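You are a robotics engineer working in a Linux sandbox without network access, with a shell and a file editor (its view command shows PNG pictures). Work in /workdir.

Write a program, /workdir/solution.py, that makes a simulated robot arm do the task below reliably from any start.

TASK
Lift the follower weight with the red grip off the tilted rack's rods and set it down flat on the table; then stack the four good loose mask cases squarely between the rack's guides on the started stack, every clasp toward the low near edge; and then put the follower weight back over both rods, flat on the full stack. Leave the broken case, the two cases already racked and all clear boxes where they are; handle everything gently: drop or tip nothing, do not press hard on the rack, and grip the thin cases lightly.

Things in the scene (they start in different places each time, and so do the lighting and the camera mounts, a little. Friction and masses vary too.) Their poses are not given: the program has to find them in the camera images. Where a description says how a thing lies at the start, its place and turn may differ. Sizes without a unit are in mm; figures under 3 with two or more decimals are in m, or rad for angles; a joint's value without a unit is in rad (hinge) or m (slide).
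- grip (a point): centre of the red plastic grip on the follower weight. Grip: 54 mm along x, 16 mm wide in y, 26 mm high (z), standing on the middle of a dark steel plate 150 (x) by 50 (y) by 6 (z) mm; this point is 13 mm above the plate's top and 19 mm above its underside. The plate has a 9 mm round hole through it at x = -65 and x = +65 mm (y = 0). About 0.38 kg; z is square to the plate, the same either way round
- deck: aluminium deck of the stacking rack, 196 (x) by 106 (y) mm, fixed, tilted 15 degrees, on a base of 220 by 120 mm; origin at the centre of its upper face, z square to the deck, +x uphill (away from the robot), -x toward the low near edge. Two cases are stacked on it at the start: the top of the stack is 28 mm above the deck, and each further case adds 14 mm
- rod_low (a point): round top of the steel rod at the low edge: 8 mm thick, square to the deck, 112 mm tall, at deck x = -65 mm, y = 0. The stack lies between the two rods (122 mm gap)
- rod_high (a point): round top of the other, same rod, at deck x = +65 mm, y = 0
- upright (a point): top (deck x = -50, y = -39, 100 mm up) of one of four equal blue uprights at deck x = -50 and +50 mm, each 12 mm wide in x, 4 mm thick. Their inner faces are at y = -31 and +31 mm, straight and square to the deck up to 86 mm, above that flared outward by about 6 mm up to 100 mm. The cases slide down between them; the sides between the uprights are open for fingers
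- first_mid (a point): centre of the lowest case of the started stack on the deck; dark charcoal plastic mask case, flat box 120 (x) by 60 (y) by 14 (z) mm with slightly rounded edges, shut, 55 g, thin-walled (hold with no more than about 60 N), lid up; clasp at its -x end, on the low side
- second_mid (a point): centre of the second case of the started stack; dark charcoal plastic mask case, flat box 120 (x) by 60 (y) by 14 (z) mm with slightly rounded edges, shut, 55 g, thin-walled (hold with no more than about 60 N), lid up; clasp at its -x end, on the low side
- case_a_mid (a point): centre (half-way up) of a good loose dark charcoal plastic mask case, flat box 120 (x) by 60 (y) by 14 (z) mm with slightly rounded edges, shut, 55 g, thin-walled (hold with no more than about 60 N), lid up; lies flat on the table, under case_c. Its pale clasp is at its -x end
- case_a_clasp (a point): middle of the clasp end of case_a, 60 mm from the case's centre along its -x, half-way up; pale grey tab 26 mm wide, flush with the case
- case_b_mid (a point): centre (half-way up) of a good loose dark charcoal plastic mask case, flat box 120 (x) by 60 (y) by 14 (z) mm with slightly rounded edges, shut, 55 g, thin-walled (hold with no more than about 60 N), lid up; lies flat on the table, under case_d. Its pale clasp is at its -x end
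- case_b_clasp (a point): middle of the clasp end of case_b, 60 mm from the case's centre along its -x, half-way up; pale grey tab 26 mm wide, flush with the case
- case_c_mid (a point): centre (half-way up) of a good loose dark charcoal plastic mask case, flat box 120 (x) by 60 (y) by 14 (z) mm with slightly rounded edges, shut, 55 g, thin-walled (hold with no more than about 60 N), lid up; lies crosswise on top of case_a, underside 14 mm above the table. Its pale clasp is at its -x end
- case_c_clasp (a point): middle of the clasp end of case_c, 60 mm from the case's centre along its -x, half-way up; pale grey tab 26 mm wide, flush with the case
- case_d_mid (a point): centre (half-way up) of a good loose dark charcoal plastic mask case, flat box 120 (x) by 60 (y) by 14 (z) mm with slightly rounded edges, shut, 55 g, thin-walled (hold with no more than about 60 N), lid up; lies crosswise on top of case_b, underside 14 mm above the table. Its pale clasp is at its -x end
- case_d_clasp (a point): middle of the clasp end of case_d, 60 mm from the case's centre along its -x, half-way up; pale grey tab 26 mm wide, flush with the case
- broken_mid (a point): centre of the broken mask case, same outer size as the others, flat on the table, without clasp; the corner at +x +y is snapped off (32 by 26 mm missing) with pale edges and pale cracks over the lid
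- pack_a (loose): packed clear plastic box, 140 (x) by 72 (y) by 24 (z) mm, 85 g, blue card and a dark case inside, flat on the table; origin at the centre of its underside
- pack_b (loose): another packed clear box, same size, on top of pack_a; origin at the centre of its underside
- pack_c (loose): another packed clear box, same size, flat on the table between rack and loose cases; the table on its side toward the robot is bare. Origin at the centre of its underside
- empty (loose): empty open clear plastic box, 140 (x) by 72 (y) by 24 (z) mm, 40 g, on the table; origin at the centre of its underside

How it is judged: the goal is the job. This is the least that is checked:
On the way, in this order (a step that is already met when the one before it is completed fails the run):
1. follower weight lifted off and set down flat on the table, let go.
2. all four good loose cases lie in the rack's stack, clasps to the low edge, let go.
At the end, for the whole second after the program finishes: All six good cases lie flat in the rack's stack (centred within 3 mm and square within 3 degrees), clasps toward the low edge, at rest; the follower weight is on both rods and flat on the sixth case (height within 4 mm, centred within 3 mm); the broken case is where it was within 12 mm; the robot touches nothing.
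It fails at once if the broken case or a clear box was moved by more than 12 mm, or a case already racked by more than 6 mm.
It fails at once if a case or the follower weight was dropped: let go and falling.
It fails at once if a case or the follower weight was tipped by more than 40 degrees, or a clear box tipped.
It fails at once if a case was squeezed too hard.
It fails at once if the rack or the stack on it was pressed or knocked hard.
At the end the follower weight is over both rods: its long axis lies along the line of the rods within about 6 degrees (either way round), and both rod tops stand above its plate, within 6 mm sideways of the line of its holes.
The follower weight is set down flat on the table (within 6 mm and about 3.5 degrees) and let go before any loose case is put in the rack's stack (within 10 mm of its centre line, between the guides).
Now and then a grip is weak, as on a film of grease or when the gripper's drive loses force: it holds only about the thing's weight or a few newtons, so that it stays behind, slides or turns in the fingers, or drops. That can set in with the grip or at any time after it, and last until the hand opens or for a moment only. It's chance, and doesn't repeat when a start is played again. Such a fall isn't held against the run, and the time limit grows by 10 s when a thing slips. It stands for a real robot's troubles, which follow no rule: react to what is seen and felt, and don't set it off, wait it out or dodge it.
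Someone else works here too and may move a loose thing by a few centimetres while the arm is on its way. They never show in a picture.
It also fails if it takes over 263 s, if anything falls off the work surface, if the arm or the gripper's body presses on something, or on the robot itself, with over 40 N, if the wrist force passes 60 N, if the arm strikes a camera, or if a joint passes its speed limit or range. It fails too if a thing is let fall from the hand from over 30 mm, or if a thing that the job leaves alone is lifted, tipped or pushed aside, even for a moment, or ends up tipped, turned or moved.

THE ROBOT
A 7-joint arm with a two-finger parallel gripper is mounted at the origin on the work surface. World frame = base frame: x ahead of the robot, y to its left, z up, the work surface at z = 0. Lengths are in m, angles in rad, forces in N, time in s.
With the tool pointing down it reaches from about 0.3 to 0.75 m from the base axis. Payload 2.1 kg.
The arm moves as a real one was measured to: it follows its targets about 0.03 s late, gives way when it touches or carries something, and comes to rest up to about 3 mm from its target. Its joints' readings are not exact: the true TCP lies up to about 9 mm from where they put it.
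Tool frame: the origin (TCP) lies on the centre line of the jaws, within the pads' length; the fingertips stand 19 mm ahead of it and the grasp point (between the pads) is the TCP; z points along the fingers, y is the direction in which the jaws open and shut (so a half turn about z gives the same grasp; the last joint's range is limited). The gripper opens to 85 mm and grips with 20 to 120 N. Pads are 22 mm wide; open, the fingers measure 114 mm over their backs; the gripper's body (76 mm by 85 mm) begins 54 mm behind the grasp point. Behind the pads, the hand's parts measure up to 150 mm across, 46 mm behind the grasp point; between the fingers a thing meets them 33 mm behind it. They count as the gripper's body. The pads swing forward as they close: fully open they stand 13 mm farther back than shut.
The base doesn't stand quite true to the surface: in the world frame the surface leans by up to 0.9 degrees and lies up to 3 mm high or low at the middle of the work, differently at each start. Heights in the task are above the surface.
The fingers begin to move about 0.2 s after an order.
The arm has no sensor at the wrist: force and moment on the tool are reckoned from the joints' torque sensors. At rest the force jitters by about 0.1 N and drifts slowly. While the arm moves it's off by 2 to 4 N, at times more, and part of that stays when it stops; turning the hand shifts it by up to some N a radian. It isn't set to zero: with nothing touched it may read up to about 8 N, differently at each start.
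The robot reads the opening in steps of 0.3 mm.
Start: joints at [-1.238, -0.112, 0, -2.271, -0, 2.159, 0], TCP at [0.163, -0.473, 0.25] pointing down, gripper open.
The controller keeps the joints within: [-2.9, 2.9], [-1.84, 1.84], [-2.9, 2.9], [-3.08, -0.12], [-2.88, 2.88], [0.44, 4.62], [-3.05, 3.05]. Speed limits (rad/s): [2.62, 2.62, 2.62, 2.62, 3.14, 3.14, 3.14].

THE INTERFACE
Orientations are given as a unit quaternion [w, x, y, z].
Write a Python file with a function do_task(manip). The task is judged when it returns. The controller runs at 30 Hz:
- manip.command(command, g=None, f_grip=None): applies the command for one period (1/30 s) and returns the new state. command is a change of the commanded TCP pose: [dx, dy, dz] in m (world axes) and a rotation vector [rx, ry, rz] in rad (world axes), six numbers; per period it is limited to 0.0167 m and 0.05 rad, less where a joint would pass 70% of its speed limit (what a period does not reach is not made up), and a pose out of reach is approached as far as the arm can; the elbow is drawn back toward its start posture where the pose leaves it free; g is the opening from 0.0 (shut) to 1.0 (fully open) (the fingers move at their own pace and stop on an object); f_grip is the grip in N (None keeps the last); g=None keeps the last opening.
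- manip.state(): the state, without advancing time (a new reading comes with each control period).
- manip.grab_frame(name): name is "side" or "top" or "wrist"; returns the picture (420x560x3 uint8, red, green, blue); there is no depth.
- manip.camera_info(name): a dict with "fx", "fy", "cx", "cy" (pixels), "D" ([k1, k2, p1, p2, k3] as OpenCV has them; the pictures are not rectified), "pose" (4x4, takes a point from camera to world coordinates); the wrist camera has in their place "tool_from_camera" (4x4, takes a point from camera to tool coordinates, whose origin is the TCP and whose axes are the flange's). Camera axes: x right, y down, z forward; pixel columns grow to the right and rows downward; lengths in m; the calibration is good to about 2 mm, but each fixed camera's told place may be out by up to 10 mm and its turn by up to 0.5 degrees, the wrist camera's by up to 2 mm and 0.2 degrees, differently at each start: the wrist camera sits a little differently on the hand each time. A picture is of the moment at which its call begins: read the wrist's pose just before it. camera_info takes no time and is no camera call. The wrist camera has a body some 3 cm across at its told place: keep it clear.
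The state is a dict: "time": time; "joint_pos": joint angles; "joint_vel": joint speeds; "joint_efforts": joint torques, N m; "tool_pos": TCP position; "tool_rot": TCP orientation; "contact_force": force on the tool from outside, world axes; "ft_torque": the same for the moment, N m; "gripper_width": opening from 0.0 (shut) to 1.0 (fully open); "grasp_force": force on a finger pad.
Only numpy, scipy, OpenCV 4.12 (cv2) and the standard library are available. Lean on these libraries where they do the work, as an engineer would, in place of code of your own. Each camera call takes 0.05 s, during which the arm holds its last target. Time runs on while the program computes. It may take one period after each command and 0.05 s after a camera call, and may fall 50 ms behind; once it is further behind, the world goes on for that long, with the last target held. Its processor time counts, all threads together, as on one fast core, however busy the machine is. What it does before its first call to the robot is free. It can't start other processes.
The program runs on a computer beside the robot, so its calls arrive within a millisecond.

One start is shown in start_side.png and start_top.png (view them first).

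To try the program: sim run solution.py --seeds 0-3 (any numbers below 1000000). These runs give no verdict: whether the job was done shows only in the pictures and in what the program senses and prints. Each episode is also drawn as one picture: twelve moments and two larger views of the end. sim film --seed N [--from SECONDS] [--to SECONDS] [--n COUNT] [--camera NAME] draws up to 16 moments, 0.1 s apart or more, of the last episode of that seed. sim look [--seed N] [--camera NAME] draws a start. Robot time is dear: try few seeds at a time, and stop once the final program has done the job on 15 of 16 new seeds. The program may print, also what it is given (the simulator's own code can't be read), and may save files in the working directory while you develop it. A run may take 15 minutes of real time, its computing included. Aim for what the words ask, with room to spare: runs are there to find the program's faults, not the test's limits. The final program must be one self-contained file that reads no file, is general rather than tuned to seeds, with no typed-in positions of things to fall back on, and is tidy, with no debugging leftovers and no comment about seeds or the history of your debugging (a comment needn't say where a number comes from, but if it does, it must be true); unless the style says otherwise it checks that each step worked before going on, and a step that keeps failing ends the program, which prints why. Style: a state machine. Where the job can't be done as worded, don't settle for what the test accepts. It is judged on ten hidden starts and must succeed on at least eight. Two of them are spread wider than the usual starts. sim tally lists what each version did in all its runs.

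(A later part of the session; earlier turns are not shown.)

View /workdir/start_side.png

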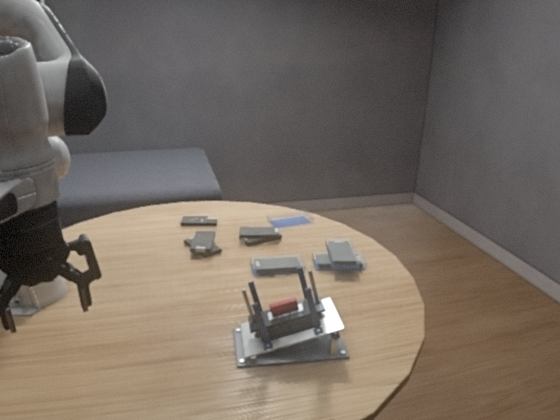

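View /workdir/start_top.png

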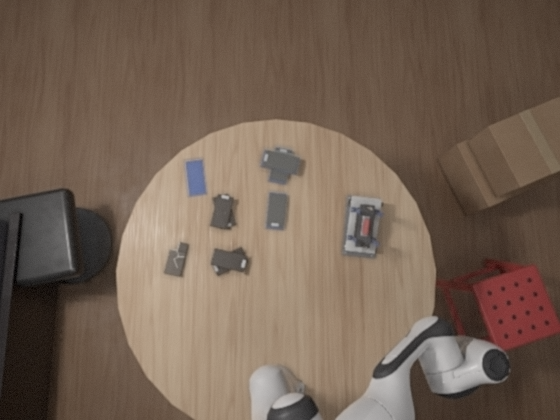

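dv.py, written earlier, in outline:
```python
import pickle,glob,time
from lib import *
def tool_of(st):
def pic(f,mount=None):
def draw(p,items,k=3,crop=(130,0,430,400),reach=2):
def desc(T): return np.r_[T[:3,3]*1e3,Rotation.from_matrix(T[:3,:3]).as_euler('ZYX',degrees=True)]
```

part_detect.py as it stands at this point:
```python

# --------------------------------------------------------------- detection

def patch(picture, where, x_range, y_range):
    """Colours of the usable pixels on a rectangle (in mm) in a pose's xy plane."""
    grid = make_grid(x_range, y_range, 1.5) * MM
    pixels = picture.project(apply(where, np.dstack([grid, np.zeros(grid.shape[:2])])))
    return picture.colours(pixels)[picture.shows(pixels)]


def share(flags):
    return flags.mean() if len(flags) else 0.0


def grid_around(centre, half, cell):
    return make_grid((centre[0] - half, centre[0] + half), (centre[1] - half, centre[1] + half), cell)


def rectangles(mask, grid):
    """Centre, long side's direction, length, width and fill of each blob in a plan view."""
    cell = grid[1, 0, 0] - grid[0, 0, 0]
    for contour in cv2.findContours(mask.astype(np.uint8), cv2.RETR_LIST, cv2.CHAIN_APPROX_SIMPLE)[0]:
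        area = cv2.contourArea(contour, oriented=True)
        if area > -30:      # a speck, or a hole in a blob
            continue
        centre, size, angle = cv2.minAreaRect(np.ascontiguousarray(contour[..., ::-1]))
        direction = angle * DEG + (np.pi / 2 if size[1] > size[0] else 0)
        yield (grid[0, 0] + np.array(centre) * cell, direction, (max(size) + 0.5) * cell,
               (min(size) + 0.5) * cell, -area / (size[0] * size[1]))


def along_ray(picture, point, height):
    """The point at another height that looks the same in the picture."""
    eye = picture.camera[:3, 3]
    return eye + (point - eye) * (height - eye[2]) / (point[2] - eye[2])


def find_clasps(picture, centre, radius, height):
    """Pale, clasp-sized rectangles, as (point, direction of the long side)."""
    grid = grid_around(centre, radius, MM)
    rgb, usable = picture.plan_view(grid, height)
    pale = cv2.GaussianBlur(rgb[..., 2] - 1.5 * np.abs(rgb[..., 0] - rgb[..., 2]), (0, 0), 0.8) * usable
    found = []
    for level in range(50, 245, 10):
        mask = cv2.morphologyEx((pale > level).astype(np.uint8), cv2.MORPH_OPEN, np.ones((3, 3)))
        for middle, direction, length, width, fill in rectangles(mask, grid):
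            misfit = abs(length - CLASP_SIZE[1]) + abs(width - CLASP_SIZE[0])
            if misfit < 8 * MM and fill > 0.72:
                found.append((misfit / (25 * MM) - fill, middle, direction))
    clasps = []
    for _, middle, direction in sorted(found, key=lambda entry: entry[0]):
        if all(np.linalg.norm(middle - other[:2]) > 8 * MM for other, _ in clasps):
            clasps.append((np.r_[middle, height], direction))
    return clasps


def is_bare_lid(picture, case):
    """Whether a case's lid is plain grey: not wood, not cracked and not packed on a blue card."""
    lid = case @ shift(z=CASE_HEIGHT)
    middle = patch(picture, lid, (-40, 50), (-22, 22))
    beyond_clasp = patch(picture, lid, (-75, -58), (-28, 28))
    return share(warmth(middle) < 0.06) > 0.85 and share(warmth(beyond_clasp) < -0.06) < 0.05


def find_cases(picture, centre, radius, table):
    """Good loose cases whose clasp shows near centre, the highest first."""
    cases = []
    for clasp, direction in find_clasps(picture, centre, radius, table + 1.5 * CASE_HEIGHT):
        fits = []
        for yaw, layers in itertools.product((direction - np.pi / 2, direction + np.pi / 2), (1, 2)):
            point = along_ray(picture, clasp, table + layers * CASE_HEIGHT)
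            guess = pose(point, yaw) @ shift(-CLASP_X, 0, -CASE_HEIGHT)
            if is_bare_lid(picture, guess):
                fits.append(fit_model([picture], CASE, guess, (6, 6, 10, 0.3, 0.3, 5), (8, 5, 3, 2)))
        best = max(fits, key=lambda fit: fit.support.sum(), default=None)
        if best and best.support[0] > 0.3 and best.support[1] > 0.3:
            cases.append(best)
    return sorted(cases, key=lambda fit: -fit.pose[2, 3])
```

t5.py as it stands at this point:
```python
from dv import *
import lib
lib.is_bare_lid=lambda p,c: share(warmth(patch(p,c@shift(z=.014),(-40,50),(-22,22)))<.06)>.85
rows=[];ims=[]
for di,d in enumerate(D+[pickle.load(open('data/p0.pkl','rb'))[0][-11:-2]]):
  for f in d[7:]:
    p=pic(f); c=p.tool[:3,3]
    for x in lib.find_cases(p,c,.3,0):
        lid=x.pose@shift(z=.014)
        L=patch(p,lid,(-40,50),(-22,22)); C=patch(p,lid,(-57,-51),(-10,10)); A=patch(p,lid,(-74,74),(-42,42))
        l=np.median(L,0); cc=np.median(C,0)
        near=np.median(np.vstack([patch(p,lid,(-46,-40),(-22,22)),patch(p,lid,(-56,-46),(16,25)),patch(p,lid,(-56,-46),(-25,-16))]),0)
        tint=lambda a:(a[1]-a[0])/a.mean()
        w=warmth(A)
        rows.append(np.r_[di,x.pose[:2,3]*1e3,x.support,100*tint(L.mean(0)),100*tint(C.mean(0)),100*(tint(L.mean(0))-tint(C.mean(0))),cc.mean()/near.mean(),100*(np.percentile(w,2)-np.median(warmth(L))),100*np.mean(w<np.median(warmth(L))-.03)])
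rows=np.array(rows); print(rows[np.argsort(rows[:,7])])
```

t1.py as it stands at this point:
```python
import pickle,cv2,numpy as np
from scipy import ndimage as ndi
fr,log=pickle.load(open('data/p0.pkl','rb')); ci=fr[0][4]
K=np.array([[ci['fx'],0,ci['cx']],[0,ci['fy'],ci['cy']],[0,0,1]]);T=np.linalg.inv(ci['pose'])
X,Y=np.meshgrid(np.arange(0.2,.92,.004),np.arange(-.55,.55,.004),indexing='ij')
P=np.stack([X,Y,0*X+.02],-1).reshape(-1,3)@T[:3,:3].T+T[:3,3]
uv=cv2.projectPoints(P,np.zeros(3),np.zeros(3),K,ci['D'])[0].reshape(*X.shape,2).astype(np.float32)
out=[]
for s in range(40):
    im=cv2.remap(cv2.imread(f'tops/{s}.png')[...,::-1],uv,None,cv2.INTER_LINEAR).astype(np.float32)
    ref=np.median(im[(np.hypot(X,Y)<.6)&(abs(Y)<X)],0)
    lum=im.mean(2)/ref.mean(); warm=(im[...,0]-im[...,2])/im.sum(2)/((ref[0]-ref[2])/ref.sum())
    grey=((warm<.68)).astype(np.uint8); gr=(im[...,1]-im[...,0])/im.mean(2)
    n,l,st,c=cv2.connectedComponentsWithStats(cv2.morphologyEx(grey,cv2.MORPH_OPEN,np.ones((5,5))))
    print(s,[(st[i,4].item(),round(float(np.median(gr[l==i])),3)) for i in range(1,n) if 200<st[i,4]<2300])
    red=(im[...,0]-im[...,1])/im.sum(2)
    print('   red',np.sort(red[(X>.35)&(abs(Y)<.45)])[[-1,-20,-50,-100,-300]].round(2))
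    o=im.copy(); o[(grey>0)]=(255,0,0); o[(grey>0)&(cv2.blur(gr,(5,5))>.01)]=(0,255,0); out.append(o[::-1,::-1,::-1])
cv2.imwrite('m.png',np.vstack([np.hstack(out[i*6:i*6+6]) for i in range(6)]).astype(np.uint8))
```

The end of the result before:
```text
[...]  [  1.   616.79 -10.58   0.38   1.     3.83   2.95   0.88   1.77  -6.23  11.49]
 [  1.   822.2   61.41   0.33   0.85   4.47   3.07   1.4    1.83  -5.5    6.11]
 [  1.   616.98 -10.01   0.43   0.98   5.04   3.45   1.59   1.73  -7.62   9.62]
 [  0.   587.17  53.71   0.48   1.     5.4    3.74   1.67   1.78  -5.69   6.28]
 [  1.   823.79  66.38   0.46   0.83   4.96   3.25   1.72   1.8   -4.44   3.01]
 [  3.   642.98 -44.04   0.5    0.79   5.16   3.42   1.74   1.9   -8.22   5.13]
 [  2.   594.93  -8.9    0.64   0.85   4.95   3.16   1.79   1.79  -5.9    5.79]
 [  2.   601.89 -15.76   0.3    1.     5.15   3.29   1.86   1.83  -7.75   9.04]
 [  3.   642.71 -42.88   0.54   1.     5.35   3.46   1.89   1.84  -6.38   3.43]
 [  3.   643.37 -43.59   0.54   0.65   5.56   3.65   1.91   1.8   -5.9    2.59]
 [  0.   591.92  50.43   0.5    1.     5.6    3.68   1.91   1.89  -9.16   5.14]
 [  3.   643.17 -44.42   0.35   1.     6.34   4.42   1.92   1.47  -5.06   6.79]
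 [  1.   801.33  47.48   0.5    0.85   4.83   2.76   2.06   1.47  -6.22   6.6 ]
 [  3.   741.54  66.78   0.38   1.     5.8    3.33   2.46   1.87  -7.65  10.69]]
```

```bash
cd /workdir; python3 - <<'E'
s=open('part_detect.py').read()
a=s.index('def is_bare_lid')
s=s[:a]+'''def has_grey_lid(picture, case):
    return share(warmth(patch(picture, case @ shift(z=CASE_HEIGHT), (-40, 50), (-22, 22))) < 0.06) > 0.85


def is_packed(picture, case):
    """A case in a clear box looks greener than its clasp and has a blue card under it."""
    lid = case @ shift(z=CASE_HEIGHT)
    middle, clasp = patch(picture, lid, (-40, 50), (-22, 22)), patch(picture, lid, (-57, -51), (-10, 10))
    if not len(middle) or not len(clasp):
        return True
    green = [(rgb[:, 1] - rgb[:, 0]).mean() / rgb.mean() for rgb in (middle, clasp)]
    blue = warmth(patch(picture, lid, (-74, 74), (-42, 42))) < np.median(warmth(middle)) - 0.03
    return green[0] - green[1] > 0.002 or share(blue) > 0.015


def find_cases(picture, centre, radius, table):
    """Poses of the good loose cases whose clasp shows near centre, the highest first."""
    cases = []
    for clasp, direction in find_clasps(picture, centre, radius, table + 1.5 * CASE_HEIGHT):
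        fits = []
        for yaw, layers in itertools.product((direction - np.pi / 2, direction + np.pi / 2), (1, 2)):
            point = along_ray(picture, clasp, table + layers * CASE_HEIGHT)
            guess = pose(point, yaw) @ shift(-CLASP_X, 0, -CASE_HEIGHT)
            if has_grey_lid(picture, guess):
                fits.append(fit_model([picture], CASE, guess, (6, 6, 10, 0.3, 0.3, 5)))
        best = max(fits, key=lambda fit: fit.support.sum(), default=None)
        if best and best.support[0] > 0.35 and best.support[1] > 0.55 and not is_packed(picture, best.pose):
            cases.append(best.pose)
    return sorted(cases, key=lambda case: -case[2, 3])


def find_grip(picture, grid, height):
    """The red grip's top and the direction of its long side, away from the robot; None if unseen."""
    rgb, usable = picture.plan_view(grid, height)
    red = redness(cv2.GaussianBlur(rgb, (0, 0), 1.0)) * usable
    labels, count = ndimage.label(red > max(0.5 * red.max(), 0.04))
    for label in sorted(range(1, count + 1), key=lambda k: -red[labels == k].sum()):
        points = grid[labels == label]
        if len(points) < 20:
            break
        variances, axes = np.linalg.eigh(np.cov(points.T))
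        width, length = np.sqrt(12 * variances)
        if 35 * MM < length < 85 * MM and width < 40 * MM:
            centre = points.mean(0)
            return np.r_[centre, height], azimuth(axes[:, 1] * np.sign(axes[:, 1] @ centre))
    return None


class TableMap:
    """What the top camera shows of the table in front of the robot."""

    CELL = 4 * MM

    def __init__(self, picture):
        self.picture = picture
        self.grid = make_grid((0.15, 0.85), (-0.6, 0.6), self.CELL)
        self.radius = np.linalg.norm(self.grid, axis=2)
        rgb = picture.plan_view(self.grid, CASE_HEIGHT)[0]
        wood = np.median(rgb[(self.radius < 0.6) & (np.abs(self.grid[..., 1]) < self.grid[..., 0])], axis=0)
        self.light = rgb.mean(2) / wood.mean()
        grey = (warmth(rgb) < 0.7 * warmth(wood)) & (self.light < 0.95)
        self.things = ndimage.binary_opening(grey, np.ones((4, 4)))
        self.blocked = self.things | ndimage.binary_opening(self.light < 0.45, np.ones((4, 4)))

    def distance_to(self, point):
        return np.linalg.norm(self.grid - point[:2], axis=2)

    def block(self, point, radius):
        self.blocked |= self.distance_to(point) < radius

    def clearance(self):
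        return ndimage.distance_transform_edt(~self.blocked) * self.CELL

    def dark_places(self, rack):
        """Places within reach that may hold a case, the darkest first."""
        score = ndimage.uniform_filter(self.things * (1 - self.light), 13)
        score[(self.distance_to(rack) < 0.12) | (self.radius < 0.3) | (self.radius > 0.76)] = 0
        places = []
        while score.max() > 0.1 and len(places) < 8:
            places.append(self.grid[np.unravel_index(score.argmax(), score.shape)])
            score[self.distance_to(places[-1]) < 0.09] = 0
        return places

    def free_place(self, cost):
        """The place in easy reach with room around it for which cost is least."""
        cost = cost + 10 * np.maximum(0.15 - self.clearance(), 0)
        cost[(self.radius < 0.38) | (self.radius > 0.56) | (self.grid[..., 0] < 0.28)] = np.inf
        return self.grid[np.unravel_index(cost.argmin(), cost.shape)]

    def detour(self, start, end):
        """The via point that keeps a path short and over bare table."""
        vias = self.grid[::6, ::6].reshape(-1, 1, 2)
        near_things = (self.clearance() < 0.06) * 4.0 + (self.radius < 0.36) * 100.0 + 1
        cost = 0
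        for point in (start[:2], end[:2]):
            line = vias + np.linspace(0, 1, 30)[:, None] * (point - vias)
            cells = ((line - self.grid[0, 0]) / self.CELL).transpose(2, 0, 1)
            rate = ndimage.map_coordinates(near_things, cells, order=0, mode="nearest").mean(1)
            cost = cost + rate * np.linalg.norm(point - vias[:, 0], axis=1)
        return vias[np.argmin(cost), 0]

'''
open('part_detect.py','w').write(s)
E
cat > part_job.py <<'E'

# --------------------------------------------------------------------- arm

class StepFailed(Exception):
    """A step did not have the effect it should have had."""


def wrist_turn(tool):
    """The hand's yaw relative to the arm's plane, which is about what the last joint must turn."""
    return wrap(yaw_of(tool) - azimuth(tool[:3, 3]))


class Arm:
    """Smooth, guarded motion of the TCP, and the hand with its camera."""

    MAX_WRIST_TURN = 168 * DEG
    BUMP_FORCE = 18.0
    TOUCH_FORCE = 4.0

    def __init__(self, manip):
        self.manip = manip
        self.state = manip.state()
        self.goal = self.tool           # where the TCP should be
        self.trim = np.zeros(6)         # added to the goal so that it really gets there
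        self.commanded = self.tool
        self.held_width = None
        self.wrist_info = manip.camera_info("wrist")

    @property
    def tool(self):
        result = shift(*self.state["tool_pos"])
        result[:3, :3] = Rotation.from_quat(self.state["tool_rot"], scalar_first=True).as_matrix()
        return result

    @property
    def opening(self):
        return self.state["gripper_width"] * MAX_OPENING

    @property
    def force(self):
        return np.array(self.state["contact_force"])

    @staticmethod
    def difference(to, start):
        """Shift and turn, in world axes, that take one pose to another."""
        return np.r_[to[:3, 3] - start[:3, 3], Rotation.from_matrix(to[:3, :3] @ start[:3, :3].T).as_rotvec()]

    def step(self, goal, **hand):
        self.goal = goal
        target = shift(*(goal[:3, 3] + self.trim[:3]))
        target[:3, :3] = Rotation.from_rotvec(self.trim[3:]).as_matrix() @ goal[:3, :3]
        self.state = self.manip.command(self.difference(target, self.commanded), **hand)
        self.commanded = target
        if self.held_width and self.opening < self.held_width - 5 * MM:
            self.held_width = None
            raise StepFailed("it slipped out of the fingers")

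    def wait(self, seconds):
        for _ in range(round(seconds * RATE)):
            self.step(self.goal)

    def move(self, *waypoints, speed=0.3, turn_rate=1.2):
        """Move through the poses, rounding the corners and keeping the wrist within its range."""
        def coordinates(tool):
            tilt = pose(yaw=-yaw_of(tool)) @ tool @ DOWN
            return np.r_[tool[:3, 3], wrist_turn(tool), to_twist(tilt)[3:]]

        knots = np.array([coordinates(tool) for tool in (self.goal, *waypoints)])
        legs = np.diff(knots, axis=0)
        turns = np.linalg.norm(legs[:, 3:], axis=1) + np.abs(np.diff(azimuth(knots.T)))
        durations = np.maximum(np.linalg.norm(legs[:, :3], axis=1) / speed, turns / turn_rate) + 1e-3
        times = np.r_[0, np.cumsum(durations)]
        ticks = np.arange(-0.2, times[-1] + 0.24, 1 / RATE)
        path = np.column_stack([np.interp(ticks, times, column) for column in knots.T])
        path = ndimage.gaussian_filter1d(path, 3.0, axis=0, mode="nearest", truncate=2)
        start_force = self.force
        for point in path:
            self.step(pose(point[:3], azimuth(point) + point[3]) @ from_twist(np.r_[0, 0, 0, point[4:]]) @ DOWN)
            if np.linalg.norm(self.force - start_force) > self.BUMP_FORCE:
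                self.goal = self.tool
                raise StepFailed("the hand bumped into something")

    def settle(self, seconds=0.4):
        """Work off the error that friction and load leave after a move."""
        for _ in range(round(seconds * RATE)):
            self.trim += 0.2 * self.difference(self.goal, self.tool)
            self.step(self.goal)

    def feel(self, direction, distance, speed, limit=TOUCH_FORCE, steer=np.inf):
        """Move in a straight line until something resists; return whether it did.

        For the first `steer` metres the hand is held on the line, after that it gives way sideways.
        """
        start = self.goal
        first = baseline = -self.force @ direction
        travelled, resisted = 0.0, 0
        for tick in itertools.count(1):
            travelled = min(travelled + speed / RATE * min(tick / 5, 1), distance + 3 * speed / RATE)
            if travelled < steer:
                error = self.difference(self.goal, self.tool)
                error[:3] -= direction * (error[:3] @ direction)
                self.trim += 0.2 * error
            self.step(shift(*direction * min(travelled, distance)) @ start)
            push = -self.force @ direction
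            resisted = resisted + 1 if push - baseline > limit else 0
            if resisted == 2 or push - first > limit + 7:
                return True
            if travelled >= distance + 3 * speed / RATE:
                return False
            if not resisted:
                baseline += (0.3 if tick < 8 else 0.05) * (push - baseline)

    def set_opening(self, opening):
        """Start the fingers toward an opening."""
        self.held_width = None
        self.step(self.goal, g=opening / MAX_OPENING)

    def await_fingers(self):
        self.wait(0.25)
        for _ in range(RATE):
            before = self.opening
            self.wait(0.1)
            if abs(self.opening - before) < 0.4 * MM:
                return

    def grip(self, width, force):
        self.step(self.goal, g=0.0, f_grip=force)
        self.await_fingers()
        if abs(self.opening - width) > 3.5 * MM:
            raise StepFailed(f"the fingers closed to {self.opening / MM:.0f} mm, not {width / MM:.0f} mm")
        self.held_width = width

    def look(self):
        self.wait(0.1)
        self.state = self.manip.state()
        tool = self.tool
        picture = Picture(self.manip.grab_frame("wrist"), self.wrist_info,
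                          tool @ np.asarray(self.wrist_info["tool_from_camera"]))
        picture.mask_hand(tool, self.opening)
        return picture

    def look_from_top(self):
        info = self.manip.camera_info("top")
        return Picture(self.manip.grab_frame("top"), info, np.asarray(info["pose"]))


# --------------------------------------------------------------------- job

# How a thing is held: its width, the opening to approach it with, the grip
# force, and how far above its underside the fingertips stay.
Grasp = namedtuple("Grasp", "name model width approach force tips")
CASE_GRASP = Grasp("case", CASE, CASE_WIDTH, 75 * MM, 30.0, 2.5 * MM)
FOLLOWER_GRASP = Grasp("follower", FOLLOWER, GRIP_WIDTH, 40 * MM, 70.0, 10 * MM)

UP = np.array([0.0, 0.0, 1.0])
HOVER = ROD_HEIGHT + 12 * MM    # underside of a held thing above the deck, before it goes in
CARRY_HEIGHT = 60 * MM          # and above the table, clear of two boxes
MAX_FAILURES = 4


def hand_on(thing, grasp):
    """The TCP pose for grasping a thing."""
    return thing @ shift(z=grasp.tips + tip_reach(grasp.width)) @ DOWN


def tilt_of(transform):
    return np.arccos(np.clip(transform[2, 2], -1, 1))


class Job:
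    """State machine: each state is a method that returns the next state, or None at the end."""

    def __init__(self, manip):
        self.arm = Arm(manip)
        self.park = self.arm.tool
        self.map = None
        self.rack = None
        self.table = 0.0                # height of the table, as the arm reckons it
        self.stacked = STARTED_STACK
        self.follower_place = None
        self.leads = []                 # places where loose cases may lie
        self.picked = []                # places where cases were picked up
        self.target = None              # pose of the thing to grasp next
        self.grasp = None
        self.in_hand = None             # pose of the held thing in the tool frame
        self.failures = 0

    def run(self):
        state = self.locate_rack
        while state:
            self.report(state.__name__)
            try:
                state = state()
            except StepFailed as failure:
                self.failures += 1
                self.report(f"{state.__name__} failed: {failure}")
                if self.failures > MAX_FAILURES:
                    self.report(f"giving up after {self.failures} failures without progress")
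                    return
                state = self.recover
        self.report("done")

    def report(self, text):
        print(f"{self.arm.state['time']:6.1f} s  {text}")

    # ---- helpers

    def on_rack(self, x=0.0, y=0.0, z=0.0):
        return self.rack @ shift(x, y, z)

    def holding(self, where):
        """The TCP pose that puts the held thing at a pose."""
        return where @ inv(self.in_hand)

    def held_in_rack(self):
        return inv(self.rack) @ self.arm.tool @ self.in_hand

    def near_rack(self, point, margin):
        local = apply(inv(self.rack), point)
        return abs(local[0]) < 0.1 + margin and abs(local[1]) < 0.055 + margin

    def gate(self, toward):
        """A point beside the rack, on the way to another, from which a carried thing clears it."""
        centre = self.on_rack(z=HOVER + 30 * MM)[:3, 3]
        return centre + np.r_[0.16 * unit(toward[:2] - centre[:2]), 0]

    def travel(self, goal):
        """Move the empty hand, high enough to clear the rack if it is on the way."""
        start = self.arm.goal
        line = np.linspace(start[:3, 3], goal[:3, 3], 20)
        line[:, 2] = self.rack[2, 3]
        beside = [k for k, point in enumerate(line) if self.near_rack(point, 0.11)]
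        safe = self.rack[2, 3] + 0.18
        waypoints = []
        for k in beside[:1] + beside[-1:]:
            blend = k / 19
            point = np.r_[line[k, :2], max(safe, (1 - blend) * start[2, 3] + blend * goal[2, 3])]
            turn = (1 - blend) * wrist_turn(start) + blend * wrist_turn(goal)
            waypoints.append(pose(point, azimuth(point) + turn, -DECK_TILT / 2) @ DOWN)
        self.arm.move(*waypoints, goal)

    def close_on(self, thing, grasp):
        """Lower the open fingers around a thing and grip it."""
        hand = hand_on(thing, grasp)
        gap = (inv(self.arm.goal) @ hand)[2, 3]
        self.arm.move(hand @ shift(z=-gap), speed=0.05)
        if self.arm.feel(hand[:3, 2], gap, 0.04, limit=6):
            raise StepFailed(f"the fingers landed on something beside the {grasp.name}")
        self.arm.settle(0.2)
        self.grasp, self.in_hand = grasp, inv(hand) @ thing
        self.arm.grip(grasp.width, grasp.force)

    def measure_held(self, picture):
        """Measure how the thing lies in the hand; fail if it has slid or turned too far."""
        fit = fit_model([picture], self.grasp.model, self.arm.tool @ self.in_hand, (3, 1, 2, 0.5, 2, 0.7))
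        self.report(f"DBG held {(to_twist(hand_on(np.eye(4), self.grasp) @ inv(self.arm.tool) @ fit.pose) / np.repeat([MM, DEG], 3)).round(2)} {fit.support.round(2)} w {self.arm.opening / MM:.1f}")
        if fit.support[0] < 0.45 or fit.support[1] < 0.4:
            raise StepFailed(f"the {self.grasp.name} is not where it was in the hand")
        self.in_hand = inv(self.arm.tool) @ fit.pose
        slid = hand_on(np.eye(4), self.grasp) @ self.in_hand
        if abs(slid[0, 3]) > 6 * MM or slid[2, 3] < -5 * MM or tilt_of(slid) > 5 * DEG:
            raise StepFailed(f"the {self.grasp.name} has slid in the fingers")

    def let_go(self):
        self.arm.set_opening(self.grasp.approach)
        self.arm.await_fingers()
        self.in_hand = None

    def put_on_table(self, place, turn=0.0):
        """Set the held thing down flat, with the hand at the given wrist turn, and back off."""
        yaw = azimuth(place) + turn + yaw_of(DOWN @ self.in_hand)
        above = self.holding(pose(np.r_[place, self.table + CARRY_HEIGHT], yaw))
        waypoints = [above]
        if self.near_rack(self.arm.goal[:3, 3], 0.05):
            gate = self.arm.goal.copy()
            gate[:2, 3] = self.gate(place)[:2]
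            waypoints.insert(0, gate)
        self.arm.move(*waypoints, shift(z=20 * MM - CARRY_HEIGHT) @ above, speed=0.22)
        if not self.arm.feel(-UP, 40 * MM, 0.015):
            raise StepFailed("the table was not felt")
        self.report(f"DBG table {(self.arm.tool @ self.in_hand)[2, 3] / MM:.1f} exp {self.table / MM:.1f}")
        self.target = self.arm.tool @ self.in_hand
        self.let_go()
        self.arm.move(shift(z=70 * MM) @ self.arm.goal)

    def withdraw(self):
        """Draw the hand, and what it holds, straight out of the rack."""
        if self.in_hand is None:
            height = (inv(self.rack) @ self.arm.goal)[2, 3] - 20 * MM
            self.arm.move(shift(*self.rack[:3, 2] * max(HOVER + 5 * MM - height, 0)) @ self.arm.goal, speed=0.15)
        elif self.arm.feel(self.rack[:3, 2], max(HOVER + 10 * MM - self.held_in_rack()[2, 3], 0), 0.045, limit=10, steer=0):
            raise StepFailed(f"the {self.grasp.name} caught in the rack")

    def see_follower_on_rack(self, picture):
        """The follower's pose in the rack's frame, or None if it is not there."""
        grip = find_grip(picture, grid_around(self.on_rack(z=0.08)[:3, 3], 0.08, MM), self.on_rack(z=0.09)[2, 3])
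        if grip is None:
            return None
        fit = fit_model([picture], FOLLOWER + placed(RACK, shift(z=-self.stacked * CASE_HEIGHT)),
                        self.on_rack(z=self.stacked * CASE_HEIGHT), (2, 2, 4, 0.5, 0.5, 1), (5, 3, 2))
        self.report(f"DBG follower {(to_twist(inv(self.rack) @ fit.pose) / np.repeat([MM, DEG], 3)).round(2)} {fit.support[:2].round(2)}")
        return inv(self.rack) @ fit.pose

    def count_stack(self, picture):
        """How many cases are stacked, by which height the top one's outline fits best."""
        fits = {}
        for count in range(self.stacked, min(self.stacked + 1, FULL_STACK) + 1):
            seat = shift(z=(count - 1) * CASE_HEIGHT)
            fit = fit_model([picture], CASE + placed(RACK, inv(seat)), self.rack @ seat, (1, 1, 0.7, 0.2, 0.2, 0.7), (3, 2))
            self.report(f"DBG count {count} {(to_twist(inv(self.rack @ seat) @ fit.pose) / np.repeat([MM, DEG], 3)).round(2)} {fit.support[:2].round(2)}")
            fits[count] = fit.support[0] + fit.support[1]
        return max(fits, key=fits.get)

    # ---- states

    def locate_rack(self):
        """Find the rack by the red grip, then measure it from three sides."""
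        self.map = TableMap(self.arm.look_from_top())
        grip_height = STARTED_STACK * CASE_HEIGHT + GRIP_TOP
        level = DECK_HEIGHT + grip_height * np.cos(DECK_TILT)

        def rack_under_grip(picture, grid):
            grip = find_grip(picture, grid, level)
            if grip is None:
                raise StepFailed("the red grip is not to be seen")
            return pose(*grip, -DECK_TILT) @ shift(z=-grip_height)

        rack = rack_under_grip(self.map.picture, make_grid((0.3, 0.76), (-0.5, 0.5), 2 * MM))
        self.arm.move(rack @ shift(0.02, 0, 0.21) @ DOWN)
        picture = self.arm.look()
        model = rack_with_stack(STARTED_STACK) + placed(FOLLOWER, shift(z=STARTED_STACK * CASE_HEIGHT), True)
        rack = rack_under_grip(picture, grid_around(rack[:3, 3], 0.1, MM))
        fit = fit_model([picture], model, rack, (8, 8, 8, 1, 1, 5), (10, 6, 4, 2))
        pictures = [picture]
        for side in (-1, 1):
            if fit.support[0] < 0.7:
                break
            self.arm.move(fit.pose @ shift(0.04, side * 0.03, 0.16) @ DOWN)
            pictures.append(self.arm.look())
            fit = fit_model(pictures, model, fit.pose, (5, 5, 5, 1, 1, 3), (4, 2))
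        if fit.support[0] < 0.7:
            raise StepFailed("the rack's model does not fit the pictures")
        self.rack = fit.pose
        self.table = self.rack[2, 3] - DECK_HEIGHT
        self.map.block(self.rack[:3, 3], 0.1)
        self.leads = self.map.dark_places(self.rack[:3, 3])
        self.report(f"DBG rack {self.rack[:3, 3].round(4)} {fit.support.round(2)} leads {np.round(self.leads, 2).tolist()}")
        self.target = self.rack @ self.see_follower_on_rack(pictures[-1])
        return self.lift_follower_off

    def lift_follower_off(self):
        self.arm.set_opening(FOLLOWER_GRASP.approach)
        hand = hand_on(self.target, FOLLOWER_GRASP)
        self.arm.move(hand @ shift(z=-0.095), hand @ shift(z=-0.035), speed=0.12)
        self.close_on(self.target, FOLLOWER_GRASP)
        self.withdraw()
        self.measure_held(self.arm.look())
        return self.set_follower_down

    def set_follower_down(self):
        cost = self.map.distance_to(self.rack[:3, 3]) - 0.7 * self.map.distance_to(np.mean(self.leads, axis=0))
        self.follower_place = self.map.free_place(cost)
        self.put_on_table(self.follower_place)
        self.arm.set_opening(MAX_OPENING)
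        self.arm.await_fingers()
        self.see_follower_on_table()
        self.map.block(self.follower_place, 0.07)
        self.failures = 0
        return self.find_case

    def see_follower_on_table(self):
        picture = self.arm.look()
        grip = find_grip(picture, grid_around(self.follower_place, 0.2, 1.5 * MM), self.table + GRIP_TOP)
        if grip is None:
            raise StepFailed("the follower is not to be seen on the table")
        fit = fit_model([picture], FOLLOWER, pose(*grip) @ shift(z=-GRIP_TOP), (6, 6, 6, 0.7, 0.7, 5), (12, 8, 4, 2))
        self.report(f"DBG on table {(fit.pose[:3, 3] / MM).round(1)} {tilt_of(fit.pose) / DEG:.1f} {fit.support.round(2)}")
        if fit.support[0] < 0.6:
            raise StepFailed("the follower does not lie flat on the table")
        self.follower_place = fit.pose[:2, 3]
        return fit.pose

    def find_case(self):
        """Look at the places that may hold a case until an uncovered one is seen."""
        self.arm.set_opening(MAX_OPENING)
        while self.leads:
            place = self.leads.pop(0)
            if sum(np.linalg.norm(place - other) < 0.05 for other in self.picked) >= 2:
                continue
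            self.travel(pose(np.r_[place, self.table + 0.17], azimuth(place)) @ DOWN)
            cases = [case for case in find_cases(self.arm.look(), place, 0.24, self.table)
                     if not self.near_rack(case[:3, 3], 0)]
            self.report(f"DBG cases {[np.r_[c[:3, 3] / MM, yaw_of(c) / DEG].round(1).tolist() for c in cases]}")
            here = [case for case in cases if np.linalg.norm(case[:2, 3] - place) < 0.07]
            self.leads = [case[:2, 3] for case in cases] + self.leads
            if here:
                self.target = here[0]
                self.leads.insert(0, self.target[:2, 3])
                return self.pick_case
        self.travel(self.park)
        self.map = TableMap(self.arm.look_from_top())
        self.leads, self.picked = self.map.dark_places(self.rack[:3, 3]), []
        raise StepFailed("no loose case was found")

    def pick_case(self):
        """Take the top case of a pile, with its clasp toward the camera if the wrist can turn so far."""
        case = self.target
        flip = HALF_TURN if abs(wrist_turn(case)) > Arm.MAX_WRIST_TURN else np.eye(4)
        self.arm.move(hand_on(case @ flip, CASE_GRASP) @ shift(0.02, 0, -0.075))
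        cases = find_cases(self.arm.look(), case[:3, 3], 0.12, self.table)
        cases = [other for other in cases if np.linalg.norm(other[:2, 3] - case[:2, 3]) < 0.06]
        if not cases or abs(wrist_turn(cases[0] @ flip)) > Arm.MAX_WRIST_TURN + 3 * DEG:
            raise StepFailed("the case is no longer where it was seen")
        case = cases[0]

        # The lid's height is felt, since in a pile the two outlines run together.
        self.arm.set_opening(45 * MM)
        self.arm.move(case @ flip @ shift(z=CASE_HEIGHT + tip_reach(45 * MM) + 14 * MM) @ DOWN, speed=0.12)
        if not self.arm.feel(-UP, 24 * MM, 0.015):
            raise StepFailed("the case's lid was not felt")
        lid = self.arm.tool[2, 3] - tip_reach(self.arm.opening)
        self.report(f"DBG lid {lid / MM:.1f} seen {case[2, 3] / MM + 14:.1f}")
        case[2, 3] = lid - CASE_HEIGHT
        self.arm.set_opening(CASE_GRASP.approach)
        self.arm.move(hand_on(case @ flip, CASE_GRASP) @ shift(z=-22 * MM))
        fit = fit_model([self.arm.look()], CASE, case, (4, 4, 0.3, 0.3, 0.3, 3), (10, 6, 3, 2))
        self.report(f"DBG last {(to_twist(inv(case) @ fit.pose) / np.repeat([MM, DEG], 3)).round(2)} {fit.support.round(2)}")
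        if fit.support[0] < 0.35:
            raise StepFailed("the case is no longer where it was seen")
        self.close_on(fit.pose @ flip, CASE_GRASP)
        self.in_hand = self.in_hand @ flip
        self.arm.move(shift(z=30 * MM) @ self.arm.goal, speed=0.1)
        self.picked.append(case[:2, 3])
        if flip is HALF_TURN:
            return self.turn_case
        self.measure_held(self.arm.look())
        return self.carry_to_rack

    def turn_case(self):
        """Lay the case down a quarter turned, so that it can be taken the right way round."""
        self.put_aside(np.pi / 2)
        return self.find_case

    def put_aside(self, turn):
        place = self.map.free_place(self.map.distance_to(self.arm.goal[:3, 3]))
        self.arm.move(shift(z=max(self.table + CARRY_HEIGHT - (self.arm.goal @ self.in_hand)[2, 3], 0)) @ self.arm.goal)
        self.put_on_table(place, turn)
        self.leads.insert(0, place)

    def carry_to_rack(self):
        """Carry the held thing low over bare table, then up beside the rack and over it."""
        start = self.arm.goal @ self.in_hand
        lifted = shift(z=max(self.table + CARRY_HEIGHT - start[2, 3], 0)) @ start
        waypoints = [lifted]
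        toward = start[:2, 3]
        if self.grasp is CASE_GRASP:
            via = self.map.detour(toward, self.rack[:2, 3])
            if not self.near_rack(np.r_[via, self.table], 0.13):
                toward = via
                waypoints.append(pose(np.r_[via, lifted[2, 3]], azimuth(via) + 0.4 * wrist_turn(start)))
        gate = self.rack.copy()
        gate[:3, 3] = self.gate(toward)
        waypoints += [gate, self.on_rack(z=HOVER + 20 * MM), self.on_rack(z=HOVER)]
        self.arm.move(*map(self.holding, waypoints), speed=0.27)
        return self.insert

    def insert(self):
        """Line the held thing up with the rods in one picture, then lower it onto the stack."""
        self.arm.settle(0.3)
        picture = self.arm.look()
        self.measure_held(picture)
        model = rack_with_stack(self.stacked) + placed(self.grasp.model, self.held_in_rack())
        centre = shift(-0.05, 0, 0.1)
        fit = fit_model([picture], placed(model, inv(centre), True), self.rack @ centre, (2, 2, 0.5, 0.1, 0.1, 0.2), (4, 2, 2))
        self.report(f"DBG rack at hover {(to_twist(inv(self.rack @ centre) @ fit.pose) / np.repeat([MM, DEG], 3)).round(2)} {fit.support[:11].round(2)}")
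        if fit.support[0] < 0.5:
            raise StepFailed("the rack is not to be seen under the hand")
        rack = fit.pose @ inv(centre)
        self.arm.move(self.holding(rack @ shift(z=HOVER)), speed=0.02)
        seat = self.stacked * CASE_HEIGHT
        down = -rack[:3, 2]
        for height, speed, steer in ((ROD_HEIGHT - 8 * MM, 0.015, HOVER - ROD_HEIGHT + 2 * MM),
                                     (seat + 6 * MM, 0.035, 0), (seat - 4 * MM, 0.012, 0)):
            way = (inv(rack) @ self.arm.goal @ self.in_hand)[2, 3] - height
            if self.arm.feel(down, way, speed, limit=5, steer=steer):
                break
        short = (inv(rack) @ self.arm.tool @ self.in_hand)[2, 3] - seat
        self.report(f"DBG short {short / MM:.1f}")
        if short > 3.5 * MM:
            raise StepFailed(f"the {self.grasp.name} stopped {short / MM:.0f} mm above the stack")
        self.let_go()
        self.withdraw()
        return self.inspect_rack

    def inspect_rack(self):
        """See what is in the rack, and go on from there."""
        self.arm.set_opening(MAX_OPENING)
        view = self.on_rack(0.04, 0, 0.165) @ DOWN
        if self.near_rack(self.arm.goal[:3, 3], 0):
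            self.arm.move(view)
        else:
            self.travel(view)
        picture = self.arm.look()
        follower = self.see_follower_on_rack(picture)
        if follower is not None:
            if self.stacked == FULL_STACK:
                return None
            self.target = self.rack @ follower
            return self.lift_follower_off
        count = self.count_stack(picture)
        if count > self.stacked:
            self.stacked, self.failures = count, 0
        return self.pick_follower if self.stacked == FULL_STACK else self.find_case

    def pick_follower(self):
        self.arm.set_opening(MAX_OPENING)
        self.travel(pose(np.r_[self.follower_place, self.table + 0.15], azimuth(self.follower_place)) @ DOWN)
        follower = self.see_follower_on_table()
        self.arm.move(hand_on(follower, FOLLOWER_GRASP) @ shift(z=-0.05))
        follower = self.see_follower_on_table()
        self.arm.set_opening(FOLLOWER_GRASP.approach)
        self.arm.move(hand_on(follower, FOLLOWER_GRASP) @ shift(z=-0.03), speed=0.1)
        self.close_on(follower, FOLLOWER_GRASP)
        self.arm.move(shift(z=30 * MM) @ self.arm.goal, speed=0.08)
        self.measure_held(self.arm.look())
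        return self.carry_to_rack

    def recover(self):
        """Get the hand free and empty, and start again from what is seen."""
        if self.rack is None:
            self.arm.move(self.park)
            return self.locate_rack
        at_rack = self.near_rack(self.arm.goal[:3, 3], 0)
        if self.arm.held_width:
            if at_rack:
                self.withdraw()
            self.put_aside(0)
        else:
            self.in_hand = None
            self.arm.set_opening(CASE_GRASP.approach)
            self.arm.await_fingers()
            self.leads.insert(0, self.arm.goal[:2, 3])
            if at_rack:
                self.withdraw()
            else:
                self.arm.move(shift(z=0.06) @ self.arm.goal)
        return self.inspect_rack


def do_task(manip):
    Job(manip).run()
E
cat > rec.py <<'E'

_do_task = do_task
def do_task(manip):
    import pickle, os, traceback
    np.set_printoptions(suppress=True, linewidth=200)
    frames, log, marks = [], [], []
    class Rec:
        def command(self, c, **k):
            st = manip.command(c, **k); log.append((st, np.array(c), k)); return st
        def state(self): return manip.state()
        def camera_info(self, n): return manip.camera_info(n)
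        def grab_frame(self, n):
            st = manip.state(); im = manip.grab_frame(n); frames.append((marks[-1][1] if marks else '', n, st, im, manip.camera_info(n))); return im
    rep = Job.report
    def report(self, text):
        if not text.startswith('DBG'): marks.append((self.arm.state['time'], text, self.rack, self.in_hand, self.stacked))
        rep(self, text)
    Job.report = report
    try:
        _do_task(Rec())
    finally:
        Job.report = rep
        name = 'runs/%d.pkl' % (int(frames[0][3].astype(np.int64).sum()) % 100000)
        with open(name, 'wb') as f: pickle.dump((frames, log, marks), f)
        print('saved', name)
E
mkdir -p runs; cat > mk.sh <<'E'
cat part_vision.py part_detect.py part_job.py > lib.py; cat lib.py rec.py > dev.py
E
sh mk.sh; cat > t6.py <<'E'
from dv import *
ci=pickle.load(open('data/p0.pkl','rb'))[0][0][4]; ims=[]
for s in range(40):
    p=Picture(cv2.imread(f'tops/{s}.png')[...,::-1].copy(),ci,ci['pose']); t=time.time(); m=TableMap(p)
    g=find_grip(p,make_grid((0.3, 0.76), (-0.5, 0.5), 2 * MM),.11)
    if g is None: print(s,'none'); continue
    r=g[0]; m.block(r,.1); L=m.dark_places(r); f=m.free_place(m.distance_to(r)-.7*m.distance_to(np.mean(L,0))); m.block(f,.07); v=m.detour(L[0],r); f2=m.free_place(m.distance_to(L[0]))
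    im=p.rgb[...,::-1].clip(0,255).astype(np.uint8).copy(); P=lambda q,z=.014:tuple(p.project(np.r_[q[:2],z]).astype(int).tolist())
    for i,l in enumerate(L): cv2.putText(im,str(i),P(l),0,.5,(0,255,255),2)
    cv2.circle(im,P(f),20,(0,0,255));cv2.circle(im,P(f2),20,(255,0,255)); cv2.line(im,P(L[0]),P(v),(0,255,0)); cv2.line(im,P(r),P(v),(0,255,0)); cv2.line(im,P(r,.11),P(r[:2]+.1*np.array([np.cos(g[1]),np.sin(g[1])]),.11),(255,0,0))
    ims.append(im[120:360,130:440])
sheet(ims,6); print(time.time()-t)
E
python3 t6.py
```

View /workdir/m.png

```text
0.2894439697265625
```

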